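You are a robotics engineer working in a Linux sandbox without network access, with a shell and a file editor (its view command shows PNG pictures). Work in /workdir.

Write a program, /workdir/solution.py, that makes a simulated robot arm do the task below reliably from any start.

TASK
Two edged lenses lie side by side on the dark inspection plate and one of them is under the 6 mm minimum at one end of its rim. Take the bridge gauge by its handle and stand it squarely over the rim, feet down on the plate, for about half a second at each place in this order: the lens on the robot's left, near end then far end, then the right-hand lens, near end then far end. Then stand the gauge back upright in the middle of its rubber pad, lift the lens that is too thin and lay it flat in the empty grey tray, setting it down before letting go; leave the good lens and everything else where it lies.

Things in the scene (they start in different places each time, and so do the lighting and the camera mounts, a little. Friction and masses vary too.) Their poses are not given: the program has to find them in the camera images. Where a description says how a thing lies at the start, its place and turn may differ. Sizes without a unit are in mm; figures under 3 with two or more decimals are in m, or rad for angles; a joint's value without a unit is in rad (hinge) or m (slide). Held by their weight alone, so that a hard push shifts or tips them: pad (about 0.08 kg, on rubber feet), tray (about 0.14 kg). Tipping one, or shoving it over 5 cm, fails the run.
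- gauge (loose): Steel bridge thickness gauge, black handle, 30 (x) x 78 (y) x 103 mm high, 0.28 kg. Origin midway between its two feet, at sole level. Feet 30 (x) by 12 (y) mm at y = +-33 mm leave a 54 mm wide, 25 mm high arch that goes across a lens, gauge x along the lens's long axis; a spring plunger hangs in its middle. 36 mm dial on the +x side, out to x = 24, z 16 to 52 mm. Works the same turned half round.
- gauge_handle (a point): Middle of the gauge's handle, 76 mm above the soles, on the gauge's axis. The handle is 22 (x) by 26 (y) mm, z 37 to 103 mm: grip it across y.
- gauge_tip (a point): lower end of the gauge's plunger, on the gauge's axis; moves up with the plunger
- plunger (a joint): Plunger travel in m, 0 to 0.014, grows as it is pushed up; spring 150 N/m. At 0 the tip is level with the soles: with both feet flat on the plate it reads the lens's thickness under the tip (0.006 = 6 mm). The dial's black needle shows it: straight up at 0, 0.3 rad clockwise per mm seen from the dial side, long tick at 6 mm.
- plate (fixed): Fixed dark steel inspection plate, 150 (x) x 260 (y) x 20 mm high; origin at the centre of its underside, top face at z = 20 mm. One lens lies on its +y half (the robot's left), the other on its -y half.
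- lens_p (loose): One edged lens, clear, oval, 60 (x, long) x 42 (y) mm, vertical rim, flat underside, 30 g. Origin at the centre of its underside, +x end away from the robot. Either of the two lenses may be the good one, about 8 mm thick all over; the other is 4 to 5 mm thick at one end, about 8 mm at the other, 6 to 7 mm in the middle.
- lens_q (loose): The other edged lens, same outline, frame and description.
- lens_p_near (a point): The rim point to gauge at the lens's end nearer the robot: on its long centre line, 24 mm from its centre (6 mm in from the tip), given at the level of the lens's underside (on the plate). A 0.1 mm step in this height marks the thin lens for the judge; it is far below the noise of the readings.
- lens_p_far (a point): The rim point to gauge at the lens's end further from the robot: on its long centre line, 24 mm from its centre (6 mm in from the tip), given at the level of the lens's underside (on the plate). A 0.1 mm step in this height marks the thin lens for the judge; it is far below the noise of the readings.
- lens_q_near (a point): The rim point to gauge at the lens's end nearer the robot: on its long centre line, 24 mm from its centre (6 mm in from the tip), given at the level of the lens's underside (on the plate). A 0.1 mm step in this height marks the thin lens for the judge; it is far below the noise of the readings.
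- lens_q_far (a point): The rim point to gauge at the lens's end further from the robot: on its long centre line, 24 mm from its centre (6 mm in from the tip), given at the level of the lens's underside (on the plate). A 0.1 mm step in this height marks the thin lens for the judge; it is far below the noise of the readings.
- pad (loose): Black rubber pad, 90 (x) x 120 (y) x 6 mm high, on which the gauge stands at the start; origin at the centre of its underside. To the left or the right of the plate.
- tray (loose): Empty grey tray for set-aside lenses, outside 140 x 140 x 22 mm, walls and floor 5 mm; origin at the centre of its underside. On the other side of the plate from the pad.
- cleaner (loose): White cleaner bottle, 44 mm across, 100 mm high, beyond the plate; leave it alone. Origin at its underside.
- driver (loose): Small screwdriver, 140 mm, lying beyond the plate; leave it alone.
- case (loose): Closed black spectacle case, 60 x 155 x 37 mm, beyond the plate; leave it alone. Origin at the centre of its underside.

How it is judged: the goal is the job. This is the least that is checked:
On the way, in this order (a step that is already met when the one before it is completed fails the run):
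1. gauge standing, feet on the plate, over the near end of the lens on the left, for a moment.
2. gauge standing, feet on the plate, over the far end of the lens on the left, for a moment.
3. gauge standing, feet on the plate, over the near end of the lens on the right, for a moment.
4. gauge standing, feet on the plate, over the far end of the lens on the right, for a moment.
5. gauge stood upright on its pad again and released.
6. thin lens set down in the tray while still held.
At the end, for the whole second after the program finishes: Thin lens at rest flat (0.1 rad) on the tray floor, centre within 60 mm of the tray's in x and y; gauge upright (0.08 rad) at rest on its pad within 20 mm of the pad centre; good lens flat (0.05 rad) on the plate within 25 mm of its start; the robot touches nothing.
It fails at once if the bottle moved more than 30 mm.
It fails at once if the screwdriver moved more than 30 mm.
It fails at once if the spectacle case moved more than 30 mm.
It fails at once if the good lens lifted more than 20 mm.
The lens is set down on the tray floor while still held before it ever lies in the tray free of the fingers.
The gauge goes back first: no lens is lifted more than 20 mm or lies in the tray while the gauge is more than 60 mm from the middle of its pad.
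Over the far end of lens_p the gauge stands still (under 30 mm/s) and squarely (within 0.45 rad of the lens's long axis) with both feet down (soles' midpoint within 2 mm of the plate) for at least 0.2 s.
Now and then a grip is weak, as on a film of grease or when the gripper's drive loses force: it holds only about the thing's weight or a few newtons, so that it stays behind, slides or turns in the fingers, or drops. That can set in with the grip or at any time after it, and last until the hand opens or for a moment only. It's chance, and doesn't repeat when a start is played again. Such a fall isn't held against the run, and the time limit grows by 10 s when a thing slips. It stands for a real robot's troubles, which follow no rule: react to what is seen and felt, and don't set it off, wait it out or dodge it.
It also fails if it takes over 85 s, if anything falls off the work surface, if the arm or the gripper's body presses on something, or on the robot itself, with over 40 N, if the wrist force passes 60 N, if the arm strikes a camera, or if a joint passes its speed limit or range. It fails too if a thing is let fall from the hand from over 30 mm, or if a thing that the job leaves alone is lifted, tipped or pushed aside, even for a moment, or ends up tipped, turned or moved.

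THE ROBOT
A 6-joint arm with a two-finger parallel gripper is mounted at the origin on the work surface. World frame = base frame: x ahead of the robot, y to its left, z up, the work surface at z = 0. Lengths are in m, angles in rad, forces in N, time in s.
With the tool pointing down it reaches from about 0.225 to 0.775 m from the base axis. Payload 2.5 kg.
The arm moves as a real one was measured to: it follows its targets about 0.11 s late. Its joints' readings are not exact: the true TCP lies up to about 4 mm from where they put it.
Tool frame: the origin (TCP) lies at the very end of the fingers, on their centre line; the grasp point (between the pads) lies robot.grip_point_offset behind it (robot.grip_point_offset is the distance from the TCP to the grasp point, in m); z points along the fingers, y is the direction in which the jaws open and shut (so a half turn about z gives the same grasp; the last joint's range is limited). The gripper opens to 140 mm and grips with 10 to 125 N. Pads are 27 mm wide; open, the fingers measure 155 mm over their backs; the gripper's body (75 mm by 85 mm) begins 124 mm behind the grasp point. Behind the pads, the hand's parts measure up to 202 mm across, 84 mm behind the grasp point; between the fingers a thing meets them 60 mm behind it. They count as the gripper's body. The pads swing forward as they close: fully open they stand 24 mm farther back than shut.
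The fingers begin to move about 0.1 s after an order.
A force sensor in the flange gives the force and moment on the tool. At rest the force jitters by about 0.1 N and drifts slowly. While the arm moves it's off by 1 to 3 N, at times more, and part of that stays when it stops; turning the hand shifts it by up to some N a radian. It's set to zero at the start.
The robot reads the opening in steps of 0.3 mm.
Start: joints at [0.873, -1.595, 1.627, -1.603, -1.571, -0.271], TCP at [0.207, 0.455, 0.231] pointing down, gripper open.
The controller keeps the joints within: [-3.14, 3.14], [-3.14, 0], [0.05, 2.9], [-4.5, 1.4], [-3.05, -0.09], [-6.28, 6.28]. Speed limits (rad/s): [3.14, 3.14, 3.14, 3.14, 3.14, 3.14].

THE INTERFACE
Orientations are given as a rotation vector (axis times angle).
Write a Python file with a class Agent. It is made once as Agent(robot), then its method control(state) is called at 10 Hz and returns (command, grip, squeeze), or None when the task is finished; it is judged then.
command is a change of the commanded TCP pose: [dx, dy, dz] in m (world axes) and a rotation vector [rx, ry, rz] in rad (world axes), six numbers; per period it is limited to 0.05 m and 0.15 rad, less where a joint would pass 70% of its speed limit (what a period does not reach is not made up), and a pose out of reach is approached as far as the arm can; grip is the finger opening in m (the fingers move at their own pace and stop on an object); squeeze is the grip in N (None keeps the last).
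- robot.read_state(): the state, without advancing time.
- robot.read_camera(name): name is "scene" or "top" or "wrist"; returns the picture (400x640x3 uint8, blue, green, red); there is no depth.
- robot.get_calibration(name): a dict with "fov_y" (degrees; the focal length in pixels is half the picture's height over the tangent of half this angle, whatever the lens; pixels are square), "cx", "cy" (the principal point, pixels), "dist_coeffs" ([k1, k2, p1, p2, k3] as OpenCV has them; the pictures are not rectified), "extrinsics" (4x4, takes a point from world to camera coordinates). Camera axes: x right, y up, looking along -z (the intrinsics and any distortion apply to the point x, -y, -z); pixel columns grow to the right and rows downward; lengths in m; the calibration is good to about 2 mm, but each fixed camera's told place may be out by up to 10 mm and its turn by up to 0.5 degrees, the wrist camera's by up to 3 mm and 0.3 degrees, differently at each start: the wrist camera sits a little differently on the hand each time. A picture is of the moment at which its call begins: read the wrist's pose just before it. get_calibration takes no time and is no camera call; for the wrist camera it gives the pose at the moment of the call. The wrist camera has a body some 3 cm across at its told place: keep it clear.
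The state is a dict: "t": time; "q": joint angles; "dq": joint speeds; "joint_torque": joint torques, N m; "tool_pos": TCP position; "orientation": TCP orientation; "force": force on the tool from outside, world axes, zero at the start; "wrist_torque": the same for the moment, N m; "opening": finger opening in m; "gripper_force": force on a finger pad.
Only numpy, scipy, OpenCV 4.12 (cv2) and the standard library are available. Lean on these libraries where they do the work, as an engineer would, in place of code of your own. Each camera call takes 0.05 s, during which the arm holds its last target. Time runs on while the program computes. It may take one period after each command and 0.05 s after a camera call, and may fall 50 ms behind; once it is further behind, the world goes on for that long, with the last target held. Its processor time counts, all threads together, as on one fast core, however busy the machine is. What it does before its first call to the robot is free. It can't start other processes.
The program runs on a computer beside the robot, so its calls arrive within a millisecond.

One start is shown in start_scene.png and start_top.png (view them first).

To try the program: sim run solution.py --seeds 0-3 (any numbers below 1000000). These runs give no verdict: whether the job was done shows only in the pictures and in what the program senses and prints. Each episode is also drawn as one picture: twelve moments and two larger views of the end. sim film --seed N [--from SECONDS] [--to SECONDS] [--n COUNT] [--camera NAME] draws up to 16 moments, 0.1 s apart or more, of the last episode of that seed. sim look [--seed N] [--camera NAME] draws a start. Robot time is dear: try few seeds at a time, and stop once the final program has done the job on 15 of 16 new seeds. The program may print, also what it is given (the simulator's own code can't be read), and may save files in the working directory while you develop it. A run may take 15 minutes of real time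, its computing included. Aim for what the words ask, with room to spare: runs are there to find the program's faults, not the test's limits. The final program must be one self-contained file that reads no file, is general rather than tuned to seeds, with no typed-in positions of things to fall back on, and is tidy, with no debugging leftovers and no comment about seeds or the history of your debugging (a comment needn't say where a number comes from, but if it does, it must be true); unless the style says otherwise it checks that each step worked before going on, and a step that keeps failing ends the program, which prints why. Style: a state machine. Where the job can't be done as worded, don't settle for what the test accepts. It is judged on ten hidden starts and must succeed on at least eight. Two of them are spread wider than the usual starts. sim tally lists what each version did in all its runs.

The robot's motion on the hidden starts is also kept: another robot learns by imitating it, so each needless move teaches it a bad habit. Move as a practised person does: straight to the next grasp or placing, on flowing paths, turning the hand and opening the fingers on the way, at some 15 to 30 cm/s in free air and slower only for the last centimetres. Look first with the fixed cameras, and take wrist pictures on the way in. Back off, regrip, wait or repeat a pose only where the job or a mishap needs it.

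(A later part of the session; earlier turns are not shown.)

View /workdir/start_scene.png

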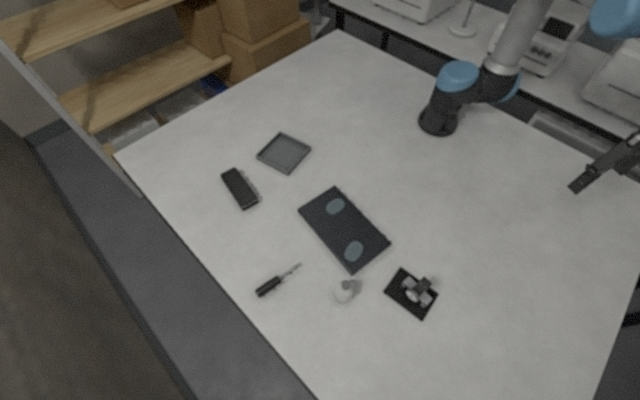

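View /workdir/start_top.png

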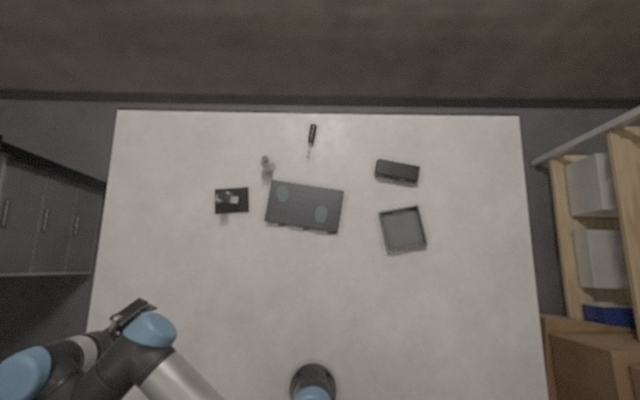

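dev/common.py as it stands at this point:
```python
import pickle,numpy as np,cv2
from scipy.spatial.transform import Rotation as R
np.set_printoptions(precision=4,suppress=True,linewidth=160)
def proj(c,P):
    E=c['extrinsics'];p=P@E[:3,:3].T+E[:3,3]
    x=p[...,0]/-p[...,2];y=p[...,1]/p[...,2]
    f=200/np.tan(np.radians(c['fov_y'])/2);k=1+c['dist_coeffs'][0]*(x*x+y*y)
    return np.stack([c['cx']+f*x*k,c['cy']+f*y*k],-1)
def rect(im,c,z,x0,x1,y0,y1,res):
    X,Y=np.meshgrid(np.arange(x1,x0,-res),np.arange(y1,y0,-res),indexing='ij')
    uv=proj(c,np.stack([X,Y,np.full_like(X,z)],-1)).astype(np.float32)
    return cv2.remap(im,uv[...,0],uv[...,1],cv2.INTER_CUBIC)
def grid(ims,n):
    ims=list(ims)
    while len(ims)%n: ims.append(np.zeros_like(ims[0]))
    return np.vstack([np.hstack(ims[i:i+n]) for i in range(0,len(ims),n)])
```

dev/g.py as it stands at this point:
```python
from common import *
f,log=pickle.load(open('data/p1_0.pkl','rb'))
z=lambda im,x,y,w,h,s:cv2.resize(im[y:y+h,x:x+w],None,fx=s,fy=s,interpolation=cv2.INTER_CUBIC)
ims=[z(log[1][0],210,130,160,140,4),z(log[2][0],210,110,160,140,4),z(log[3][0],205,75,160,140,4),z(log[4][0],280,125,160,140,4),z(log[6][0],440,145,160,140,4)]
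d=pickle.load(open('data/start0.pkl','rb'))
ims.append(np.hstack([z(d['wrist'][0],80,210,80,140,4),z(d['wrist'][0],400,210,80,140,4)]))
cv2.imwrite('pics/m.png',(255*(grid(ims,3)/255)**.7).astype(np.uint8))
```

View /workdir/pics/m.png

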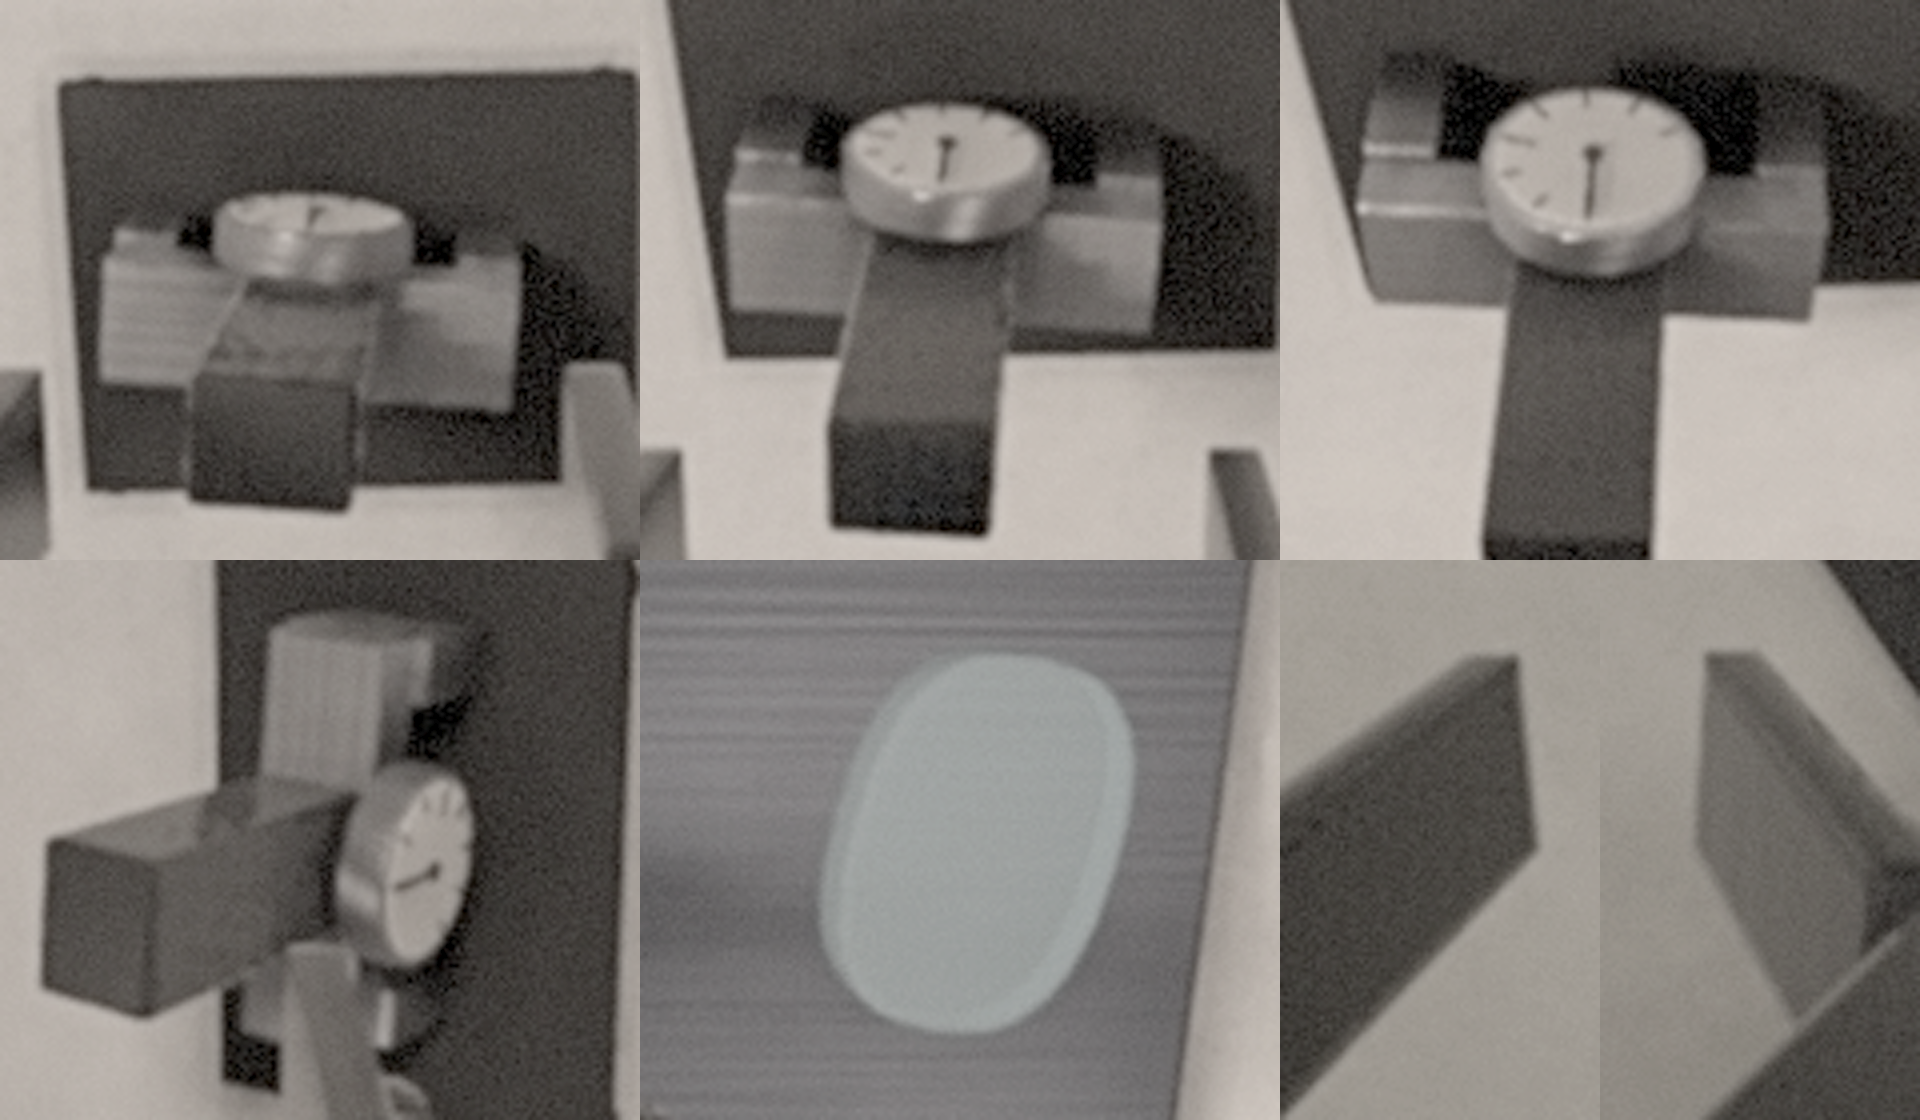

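```bash
cd /workdir; cat > dev/vis.py <<'E'
import itertools
import cv2
import numpy as np
from scipy.spatial.transform import Rotation

MM = 1e-3

def pose(x=0.0, y=0.0, z=0.0, yaw=0.0, pitch=0.0, roll=0.0):
    """4x4 transform(s); the arguments may be arrays of one length."""
    x, y, z, yaw, pitch, roll = np.broadcast_arrays(x, y, z, yaw, pitch, roll)
    out = np.zeros(x.shape + (4, 4))
    out[..., :3, :3] = Rotation.from_euler("ZYX", np.stack([yaw, pitch, roll], -1)).as_matrix()
    out[..., :, 3] = np.stack([x, y, z, np.ones(x.shape)], -1)
    return out

def apply(transform, points):
    return points @ np.swapaxes(transform[..., :3, :3], -1, -2) + transform[..., None, :3, 3]

def box(x0, x1, y0, y1, z0, z1):
    return np.array([[x0, y0, z0], [x1, y1, z1]]) * MM

def hidden(eye, points, boxes):
    """Which points the axis-aligned boxes hide from the eye."""
    boxes = np.asarray(boxes)
    ray = points - eye
    ray = np.where(np.abs(ray) < 1e-9, 1e-9, ray)
    t = (boxes[:, :, None, :] - eye) / ray
    enter, leave = t.min(1).max(2), t.max(1).min(2)
    return ((enter < np.minimum(leave, 1.0) - 0.002) & (leave > 0)).any(0)

def segment(a, b, step):
    length = np.linalg.norm(b - a)
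    n = max(2, round(length / step))
    points = a + (b - a) * ((np.arange(n) + 0.5) / n)[:, None]
    return np.hstack([points, np.tile((b - a) / length, (n, 1))])

def box_edges(solid, step):
    corners = np.array(list(itertools.product(*solid.T)))
    return np.vstack([segment(a, b, step) for a, b in itertools.combinations(corners, 2) if np.sum(a != b) == 1])

class View:
    def __init__(self, image, calibration, mount=np.eye(4)):
        self.image = image
        self.to_camera = mount @ np.asarray(calibration["extrinsics"])
        self.eye = np.linalg.inv(self.to_camera)[:3, 3]
        self.focal = image.shape[0] / 2 / np.tan(np.radians(calibration["fov_y"]) / 2)
        self.centre = np.array([calibration["cx"], calibration["cy"]], np.float32)
        self.dist = [float(k) for k in calibration["dist_coeffs"]]
        self.slopes = {}
        self.blockers = []

    def project(self, points, frame=np.eye(4)):
        m = (self.to_camera @ frame).astype(np.float32)
        p = m[..., :3, :3] @ points.T.astype(np.float32) + m[..., :3, 3:]
        depth = np.maximum(-p[..., 2, :], 1e-3)
        x, y = p[..., 0, :] / depth, -p[..., 1, :] / depth
        k1, k2, _, _, k3 = self.dist
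        r2 = np.minimum(x * x + y * y, 3.0)
        gain = float(self.focal) * (1 + r2 * (k1 + r2 * (k2 + r2 * k3)))
        return self.centre[0] + gain * x, self.centre[1] + gain * y

    def slope(self, blur, channel):
        if (blur, channel) not in self.slopes:
            plane = cv2.transform(self.image.astype(np.float32), np.array([channel], np.float32))
            plane = cv2.GaussianBlur(plane, (0, 0), blur) * (blur * 12 / self.image[::8, ::8].mean())
            self.slopes[blur, channel] = cv2.Sobel(plane, cv2.CV_32F, 1, 0), cv2.Sobel(plane, cv2.CV_32F, 0, 1)
        return self.slopes[blur, channel]

GREY=(0.2,0.5,0.3)
def score(view, edges, frames, blur, channel=GREY):
    gx, gy = view.slope(blur, channel)
    u, v = view.project(edges[:, :3], frames)
    u2, v2 = view.project(edges[:, :3] + MM * edges[:, 3:6], frames)
    tu, tv = u2 - u, v2 - v
    norm = np.hypot(tu, tv) + 1e-6
    gx, gy = (cv2.remap(g, u, v, cv2.INTER_LINEAR) for g in (gx, gy))
    across = (gy * tu - gx * tv) / norm
    along = np.abs(gx * tu + gy * tv) / norm
    sign = edges[:, 6].astype(np.float32)
    across = np.where(sign == 0, np.abs(across), across * sign)
    return ((across - 0.5 * along) / (np.abs(across) + along + 4.0)).mean(1)

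def climb(f, start, steps, rounds=14):
    moves = np.array(list(itertools.product((0, -1, 1), repeat=len(start))))
    best, steps = np.array(start, float), np.array(steps, float)
    for _ in range(rounds):
        s = f(best + moves * steps)
        i = s.argmax()
        best = best + moves[i] * steps
        if i == 0: steps = steps / 2
    return best, s[i]

GB=[box(-11,11,-13,13,37,103),box(-15,15,-39,39,25,37),box(-15,15,27,39,0,25),box(-15,15,-39,-27,0,25)]
def ring(x,r,a0,a1,n,sign):
    a=np.linspace(a0,a1,n)
    return np.c_[np.full(n,x*MM),r*MM*np.sin(a),(34+r*np.cos(a))*MM,np.zeros(n),np.cos(a),-np.sin(a),np.full(n,sign)]
def gauge_edges(eye,xf=23,xb=15,r=18):
    e=np.vstack([box_edges(b,4*MM) for b in GB]);e=np.c_[e,np.zeros(len(e))]
    e=np.vstack([e,ring(xf,r,1.5,2*np.pi-1.5,24,0),ring(xb,r,-1.4,1.4,12,0)])
    dial=[box(15,xf-.5,-17*np.cos(a),17*np.cos(a),34-17*np.sin(a),34+17*np.sin(a)) for a in (.3,.8,1.3)]
    return e[~hidden(eye,e[:,:3],GB+dial)]
def draw(view,sets,s=4,pad=15):
    us=[view.project(e[:,:3],T) for e,T in sets];u=np.concatenate([a[0] for a in us]);v=np.concatenate([a[1] for a in us])
    cx,cy=int((u.min()+u.max())/2),int((v.min()+v.max())/2);w,h=640//s,560//s
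    M=np.array([[s,0,-(cx-w/2)*s],[0,s,-(cy-h/2)*s]],float)
    im=cv2.warpAffine((255*(view.image/255)**.7).astype(np.uint8),M,(640,560),flags=cv2.INTER_CUBIC)
    for a,b in zip(u,v): cv2.circle(im,(round(a*s+M[0,2]),round(b*s+M[1,2])),1,(0,0,255),-1)
    return im
E
cat > dev/g.py <<'E'
from common import *
from vis import *
import time
f,log=pickle.load(open('data/p1_0.pkl','rb'))
_,x,y,a=f['pad'];ims=[]
for im,c,st in log[:5]:
    v=View(im,c);t=time.process_time()
    eye=apply(np.linalg.inv(pose(x,y,.006,a)),v.eye[None])[0]
    e=gauge_edges(eye)
    G=np.array(list(itertools.product(x+np.arange(-.036,.037,.003),y+np.arange(-.036,.037,.003),a+np.arange(-.6,.61,.12))))
    P=lambda p:pose(p[...,0],p[...,1],.006,p[...,2])
    s=score(v,e[::3],P(G),2.0);t1=time.process_time()-t
    res=[]
    for i in np.argsort(-s)[:5]:
        e=gauge_edges(apply(np.linalg.inv(P(G[i])),v.eye[None])[0])
        res.append(climb(lambda p:score(v,e,P(p),1.0),G[i],[.001,.001,.04]))
    p,sc=max(res,key=lambda r:r[1])
    print(len(e),p,sc,[round(float(r[1]),2) for r in res],t1,time.process_time()-t)
    P4=lambda p:pose(p[...,0],p[...,1],p[...,3],p[...,2])
    p4,s4=climb(lambda p:score(v,e,P4(p),1.0),[*p,.006],[.001,.001,.02,.002],30);print('   ',p4,s4)
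    ims.append(draw(v,[(e,P4(p4))]))
cv2.imwrite('pics/m.png',grid(ims,3))
E
python3 dev/g.py
```

View /workdir/pics/m.png

```text
Traceback (most recent call last):
  File "/workdir/dev/g.py", line 12, in <module>
    s=score(v,e[::3],P(G),2.0);t1=time.process_time()-t
  File "/workdir/dev/vis.py", line 71, in score
    gx, gy = view.slope(blur, channel)
             ~~~~~~~~~~^^^^^^^^^^^^^^^
  File "/workdir/dev/vis.py", line 66, in slope
    self.slopes[blur, channel] = cv2.Sobel(plane, cv2.CV_32F, 1, 0), cv2.Sobel(plane, cv2.CV_32F, 0, 1)
                                 ~~~~~~~~~^^^^^^^^^^^^^^^^^^^^^^^^^
cv2.error: OpenCV(4.12.0) /io/opencv/modules/imgproc/src/filter.simd.hpp:3096: error: (-213:The function/feature is not implemented) Unsupported combination of buffer format (=6), and destination format (=5) in function 'getLinearColumnFilter'
```

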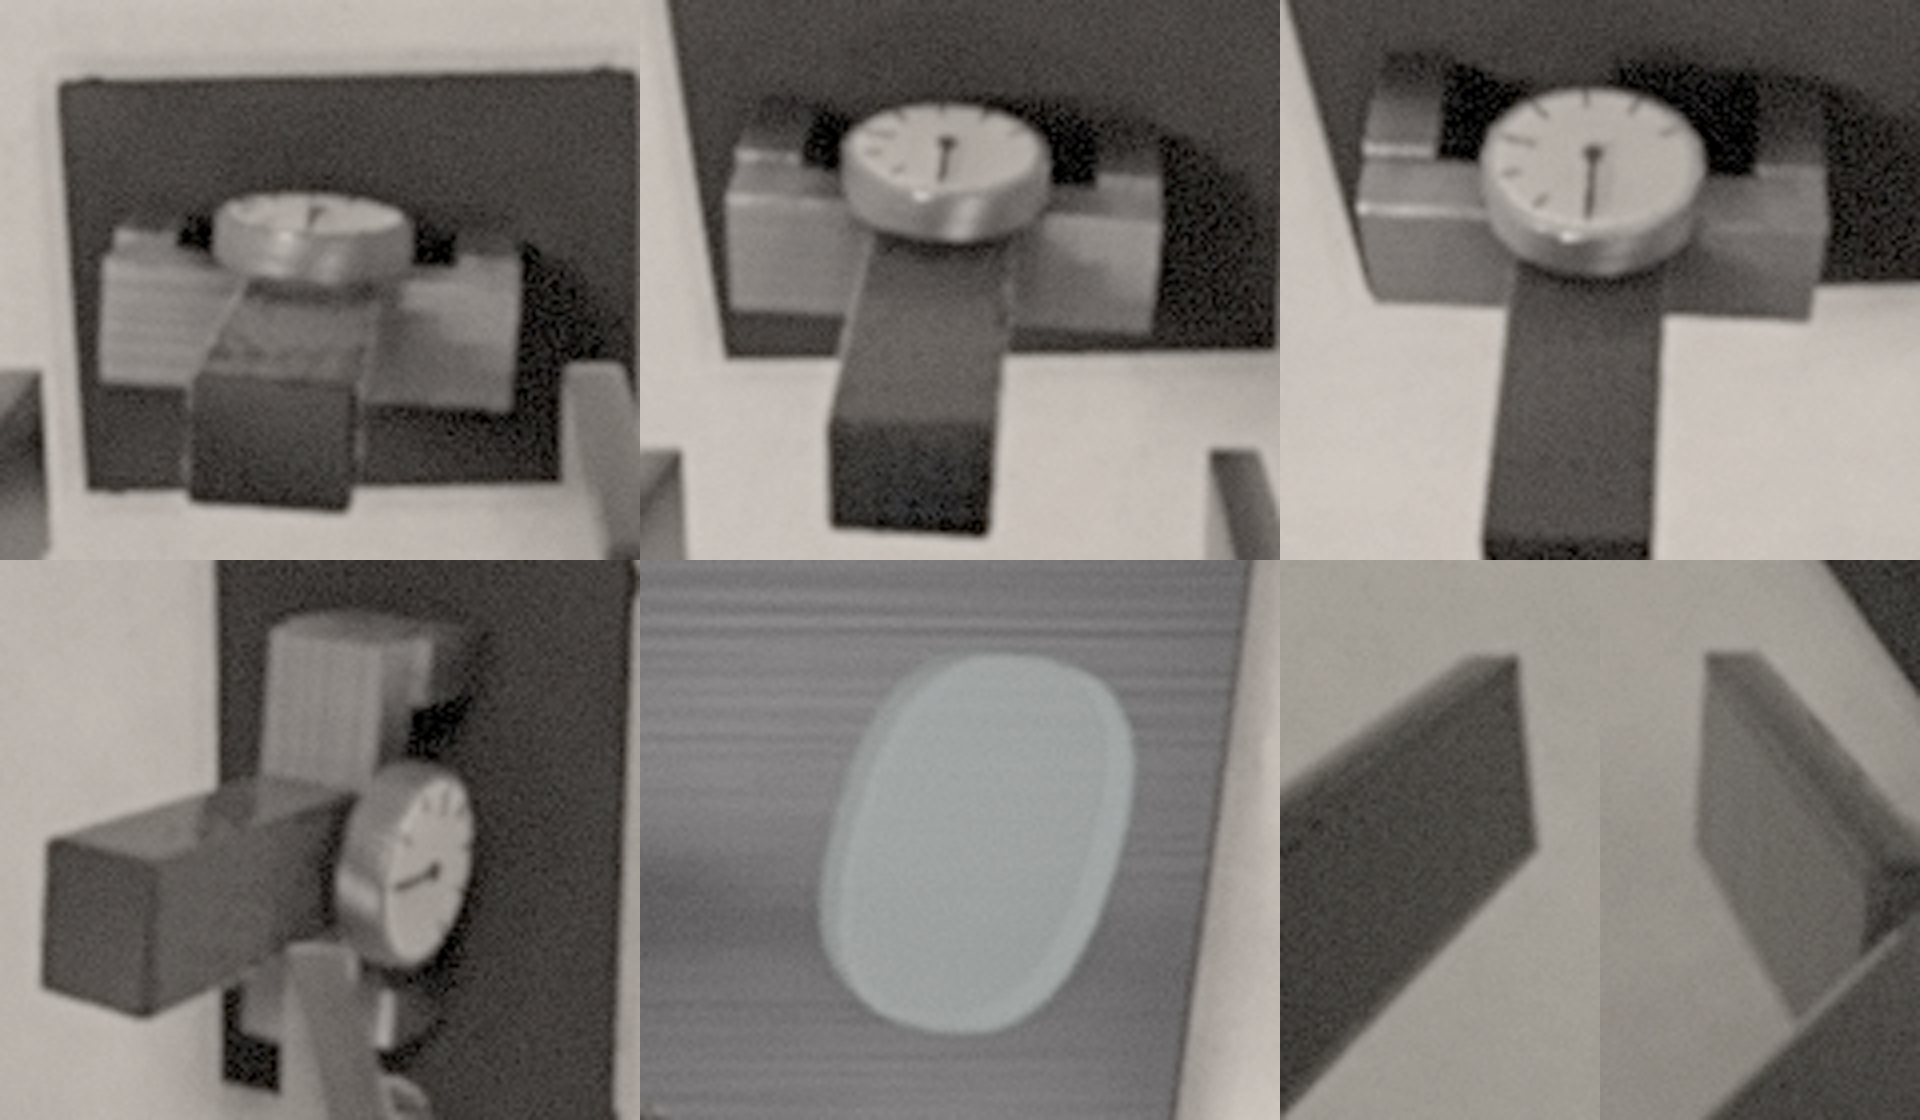

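```bash
cd /workdir; sed -i 's/\* (blur \* 12 \/ self.image/* float(blur * 12 \/ self.image/' dev/vis.py; python3 dev/g.py
```

View /workdir/pics/m.png

```text
216 [0.5525 0.2564 0.2271] 0.3302252 [0.33, 0.33, 0.33, 0.27, 0.33] 0.14930155700000003 0.182798032
    [0.5525 0.2564 0.227  0.006 ] 0.3274554
216 [0.5529 0.2569 0.1837] 0.33970997 [0.34, 0.34, 0.34, 0.34, 0.34] 0.035528658000000046 0.06708648799999994
    [ 0.5505  0.2568  0.1651 -0.004 ] 0.37232023
210 [0.5519 0.2572 0.1818] 0.422246 [0.41, 0.41, 0.41, 0.42, 0.42] 0.03564169699999997 0.06644872599999996
    [ 0.5493  0.2566  0.1602 -0.0003] 0.4392897
220 [0.5525 0.2573 0.173 ] 0.45616496 [0.43, 0.46, 0.46, 0.43, 0.44] 0.04009721499999985 0.07223462599999997
    [0.5493 0.2571 0.156  0.0024] 0.46962127
241 [0.5557 0.2567 0.1862] 0.35369304 [0.35, 0.35, 0.3, 0.35, 0.35] 0.04556923600000018 0.080827714
    [ 0.5515  0.2533  0.2092 -0.0034] 0.39168102
```

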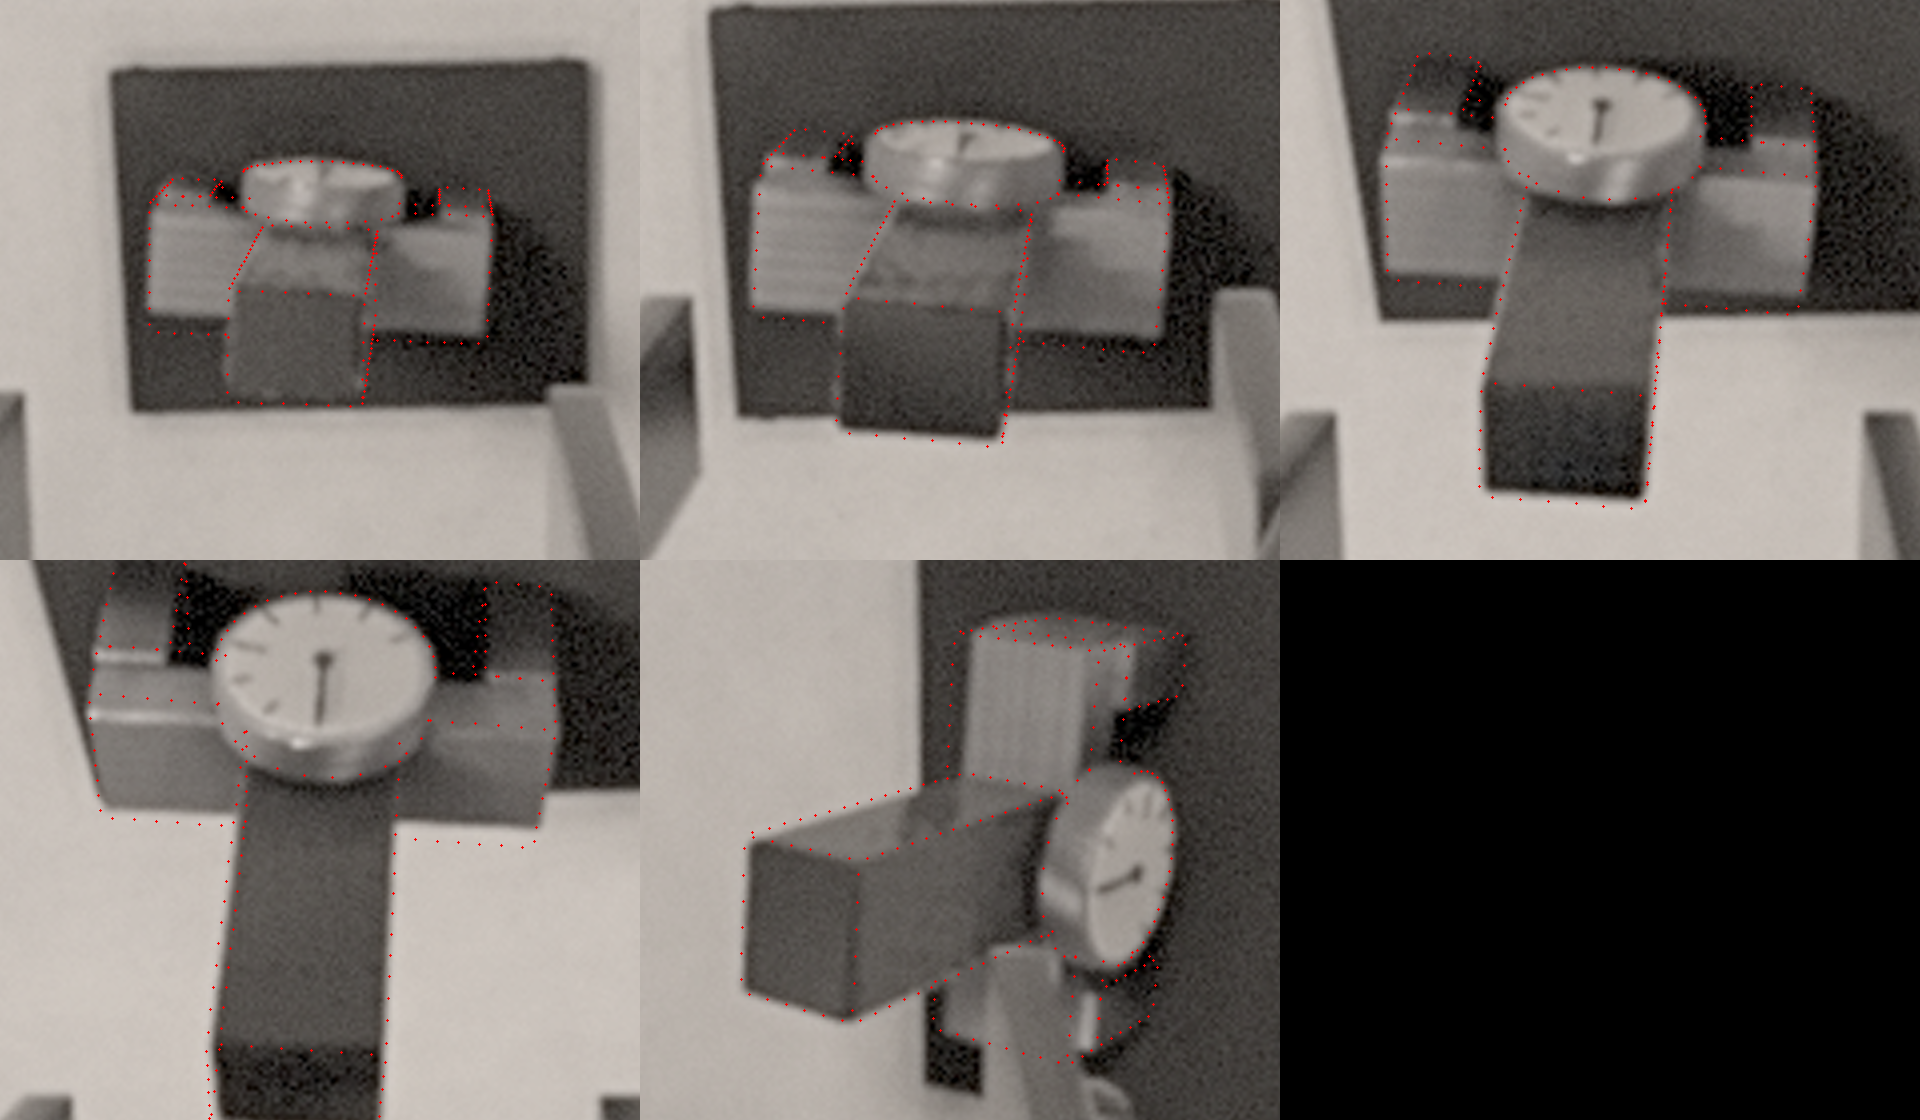

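```bash
cd /workdir; cat > dev/g.py <<'E'
from common import *
from vis import *
f,log=pickle.load(open('data/p1_0.pkl','rb'))
m=dict(bx=12,bz=37,xf=22,xb=13,r=18,hx=11,hy=13,hz=103,by=39,fx=15,dz=34)
def edges(m,eye):
    B=[box(-m['hx'],m['hx'],-m['hy'],m['hy'],m['bz'],m['hz']),box(-m['bx'],m['bx'],-m['by'],m['by'],25,m['bz']),box(-m['fx'],m['fx'],27,39,0,25),box(-m['fx'],m['fx'],-39,-27,0,25)]
    e=np.vstack([box_edges(b,2*MM) for b in B]);e=np.c_[e,np.zeros(len(e))]
    rr=np.vstack([ring(m['xf'],m['r'],1.5,2*np.pi-1.5,44,0),ring(m['xb'],m['r'],-1.4,1.4,32,0)]);rr[:,2]+=(m['dz']-34)*MM
    e=np.vstack([e,rr])
    dial=[box(m['xb']+.5,m['xf']-.5,-17*np.cos(a),17*np.cos(a),34-17*np.sin(a),34+17*np.sin(a)) for a in (.3,.8,1.3)]
    return e[~hidden(eye,e[:,:3],B+dial)]
V=[View(im,c) for im,c,st in log[:5]]
P4=lambda p:pose(p[...,0],p[...,1],p[...,3],p[...,2])
ps=[np.array([.552,.257,.175,.004]) for v in V]
def tot(m,upd=False):
    t=0
    for i,v in enumerate(V):
        e=edges(m,apply(np.linalg.inv(P4(ps[i])),v.eye[None])[0])
        p,s=climb(lambda p:score(v,e,P4(p),.8),ps[i],[.0005,.0005,.01,.001],25 if upd else 6);t+=s
        if upd: ps[i]=p
    return t/5
for it in range(3):
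    print(tot(m,True),m)
    for k in m:
        c=[m[k]+d for d in(-1,-.5,0,.5,1)];m[k]=c[int(np.argmax([tot({**m,k:x}) for x in c]))]
print(tot(m,True),m,ps)
cv2.imwrite('pics/m.png',grid([draw(v,[(edges(m,apply(np.linalg.inv(P4(p)),v.eye[None])[0]),P4(p))]) for v,p in zip(V,ps)],3))
# lens outline
def lens(eye,n,a,b,h=7):
    t=np.linspace(0,2*np.pi,72,endpoint=False)
    def pt(t):
        r=(np.abs(np.cos(t)/a)**n+np.abs(np.sin(t)/b)**n)**(-1/n)*MM;return np.c_[r*np.cos(t),r*np.sin(t),0*t]
    p=pt(t);T=pt(t+.001)-pt(t-.001);T/=np.linalg.norm(T,axis=1)[:,None]
    N=np.c_[T[:,1],-T[:,0],0*t];p[:,2]=np.where(((eye-p)*N).sum(1)>0,0,h*MM)
    return np.c_[p,T,np.zeros(len(p))]
for k in(5,6):
  v=View(*log[k][:2])
  for p0 in([.54,-.116,-.3,.02],[.565,.083,-.1,.02]):
    P3=lambda p:pose(p[...,0],p[...,1],.02,p[...,2])
    G=np.array(list(itertools.product(p0[0]+np.arange(-.03,.03,.002),p0[1]+np.arange(-.03,.03,.002),np.arange(-.6,.61,.15))))
    eye=apply(np.linalg.inv(P4(np.array(p0))),v.eye[None])[0]
    p=G[score(v,lens(eye,2.5,30,21),P3(G),2.0,(0,3,-3)).argmax()]
    eye=apply(np.linalg.inv(P3(p)),v.eye[None])[0];out=[]
    for n,a,b in itertools.product((2,2.2,2.4,2.5,2.6,2.8,3),(29,29.5,30,30.5),(20,20.5,21,21.5)):
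        e=lens(eye,n,a,b);q,s=climb(lambda p:score(v,e,P3(p),.8),p,[.001,.001,.03]);out.append((s,n,a,b,q))
    print(max(out,key=lambda o:o[0]))
E
python3 dev/g.py
```

View /workdir/pics/m.png

```text
0.41146952 {'bx': 12, 'bz': 37, 'xf': 22, 'xb': 13, 'r': 18, 'hx': 11, 'hy': 13, 'hz': 103, 'by': 39, 'fx': 15, 'dz': 34}
0.43042985 {'bx': 12, 'bz': 38, 'xf': 22.5, 'xb': 14, 'r': 17.5, 'hx': 11, 'hy': 12, 'hz': 102, 'by': 39, 'fx': 14.5, 'dz': 34}
0.43912163 {'bx': 11.5, 'bz': 37.5, 'xf': 23.0, 'xb': 14, 'r': 17.5, 'hx': 10.5, 'hy': 12, 'hz': 101, 'by': 38.5, 'fx': 14.5, 'dz': 34.5}
0.44090313 {'bx': 11.5, 'bz': 37.5, 'xf': 23.0, 'xb': 14, 'r': 17.0, 'hx': 10.5, 'hy': 12, 'hz': 100, 'by': 38.0, 'fx': 14.5, 'dz': 34.5} [array([0.5533, 0.2574, 0.1911, 0.0086]), array([0.5529, 0.2566, 0.1908, 0.0054]), array([0.5538, 0.2569, 0.186 , 0.0071]), array([0.5548, 0.2574, 0.1895, 0.008 ]), array([0.5557, 0.2566, 0.1945, 0.0048])]
(np.float32(0.612087), 2.6, 29.5, 20.5, array([ 0.5299, -0.1023, -0.3389]))
(np.float32(0.5539191), 2.4, 29.5, 20, array([ 0.5543,  0.0715, -0.2714]))
(np.float32(0.5786442), 2.5, 29.5, 21, array([ 0.5304, -0.1015, -0.3286]))
(np.float32(0.5699321), 2.6, 29.5, 20.5, array([ 0.5545,  0.0714, -0.2428]))
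```

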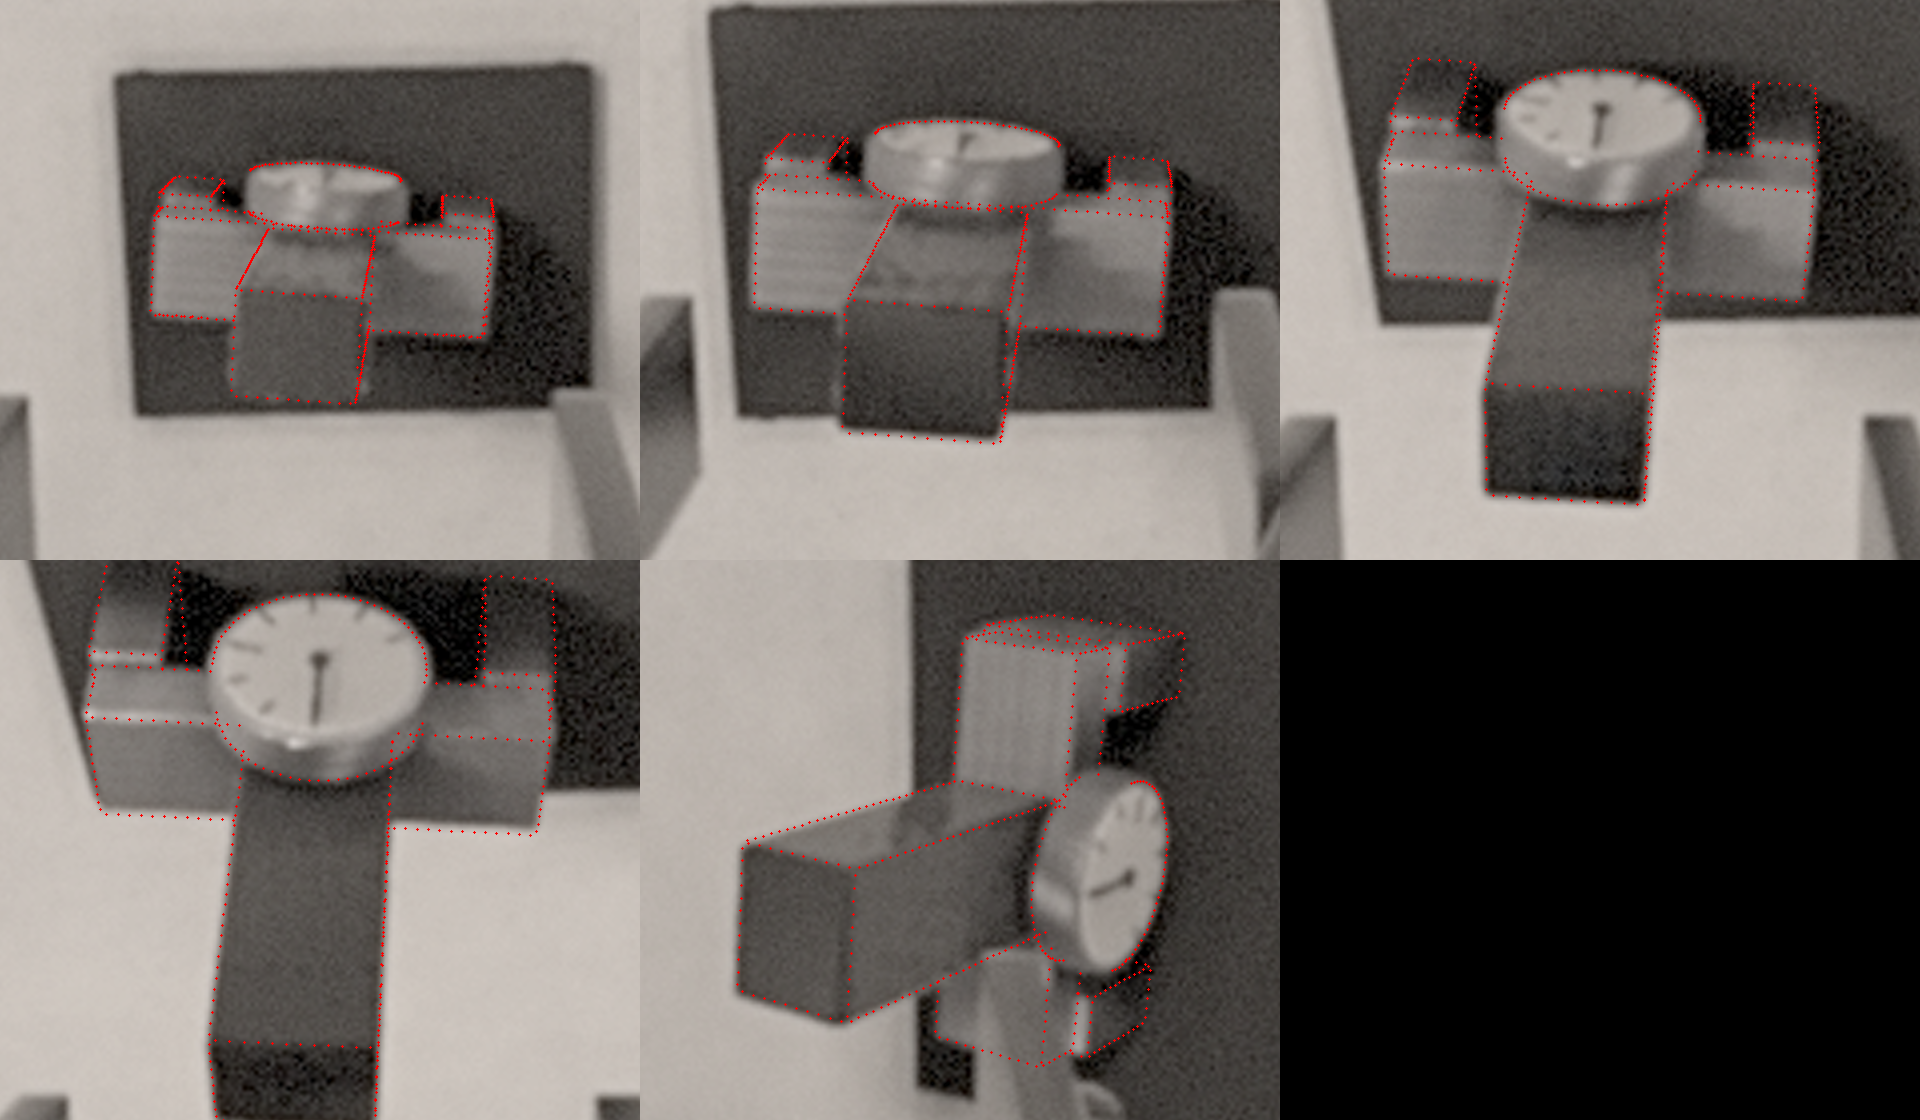

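```bash
cd /workdir; cat > dev/g.py <<'E'
from common import *
from vis import *
ims=[];ps=[]
def fe(o,zt,w=13.5,th=7.5):
    out=[]
    for s in(1,-1):
        P=lambda x,y,z:np.array([x,s*(o+y),zt+z])*MM
        for a,b,step in [(P(w,0,0),P(-w,0,0),1.5),(P(w,th-1,0),P(w,0,0),.7),(P(-w,0,0),P(-w,0,-30),2),(P(w,th,-30),P(w,th,-2),2)]:
            e=segment(a,b,step*MM);out.append(np.c_[e,np.zeros(len(e))])
    return np.vstack(out)
for k in range(16):
    d=pickle.load(open(f'data/start{k}.pkl','rb'));st=d['st'];T=np.eye(4);T[:3,:3]=R.from_rotvec(st['orientation']).as_matrix();T[:3,3]=st['tool_pos']
    v=View(*d['wrist']);e=fe(70,-24)
    F=lambda p:T@pose(p[...,0],p[...,1],p[...,2],p[...,3])
    G=np.array(list(itertools.product(*[np.arange(-.006,.0061,.001)]*2,np.arange(-.006,.0061,.002),[0])))
    p=G[score(v,e,F(G),1.5).argmax()]
    p,s=climb(lambda p:score(v,e,F(p),.8),p,[.0005,.0005,.001,.002],25);print(k,p*1000,s);ps.append(p)
    if k<3:
        ims+= [draw(v,[(e[:len(e)//2],F(p))],6)],
        ims+= [draw(v,[(e[len(e)//2:],F(p))],6)],
print(np.mean(ps,0)*1e3,np.std(ps,0)*1e3)
cv2.imwrite('pics/m.png',grid([i[0] for i in ims],3))
E
python3 dev/g.py
```

View /workdir/pics/m.png

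```text
0 [-2.0732  0.5225 -2.3535 -5.2168] 0.5917364
1 [-1.6875 -2.2109 -2.0938 -3.9863] 0.6309789
2 [-2.5588  0.4219 -0.7573  1.2461] 0.6177697
3 [-0.5159 -0.0312 -3.3745  1.0542] 0.60427916
4 [-0.0182 -0.2496  0.8762 -3.7573] 0.57787323
5 [ 1.8115  0.563  -0.3418  0.3008] 0.6184531
6 [-0.7432 -0.8052 -2.3896 -2.9961] 0.6213189
7 [-0.6094  0.7515 -4.1221 -3.4648] 0.6296443
8 [-1.1553 -1.0459 -2.2188  2.1152] 0.61750287
9 [-0.3477  1.1133 -2.0234 -2.0703] 0.584704
10 [-2.8101  1.0176 -0.1306  0.5977] 0.6724491
11 [ 0.4982 -0.5466 -3.6526 -0.1719] 0.64278793
12 [-2.0641 -2.1249  0.1255 -2.3618] 0.6313909
13 [-0.4231  1.61   -2.6536  1.1923] 0.62916756
14 [-0.2693 -2.9738 -3.7114 -1.3589] 0.6206847
15 [-1.6753  0.3892 -1.9023 -1.2676] 0.62827647
[-0.9151 -0.225  -1.9202 -1.2591] [1.1642 1.2721 1.4427 2.1679]
```

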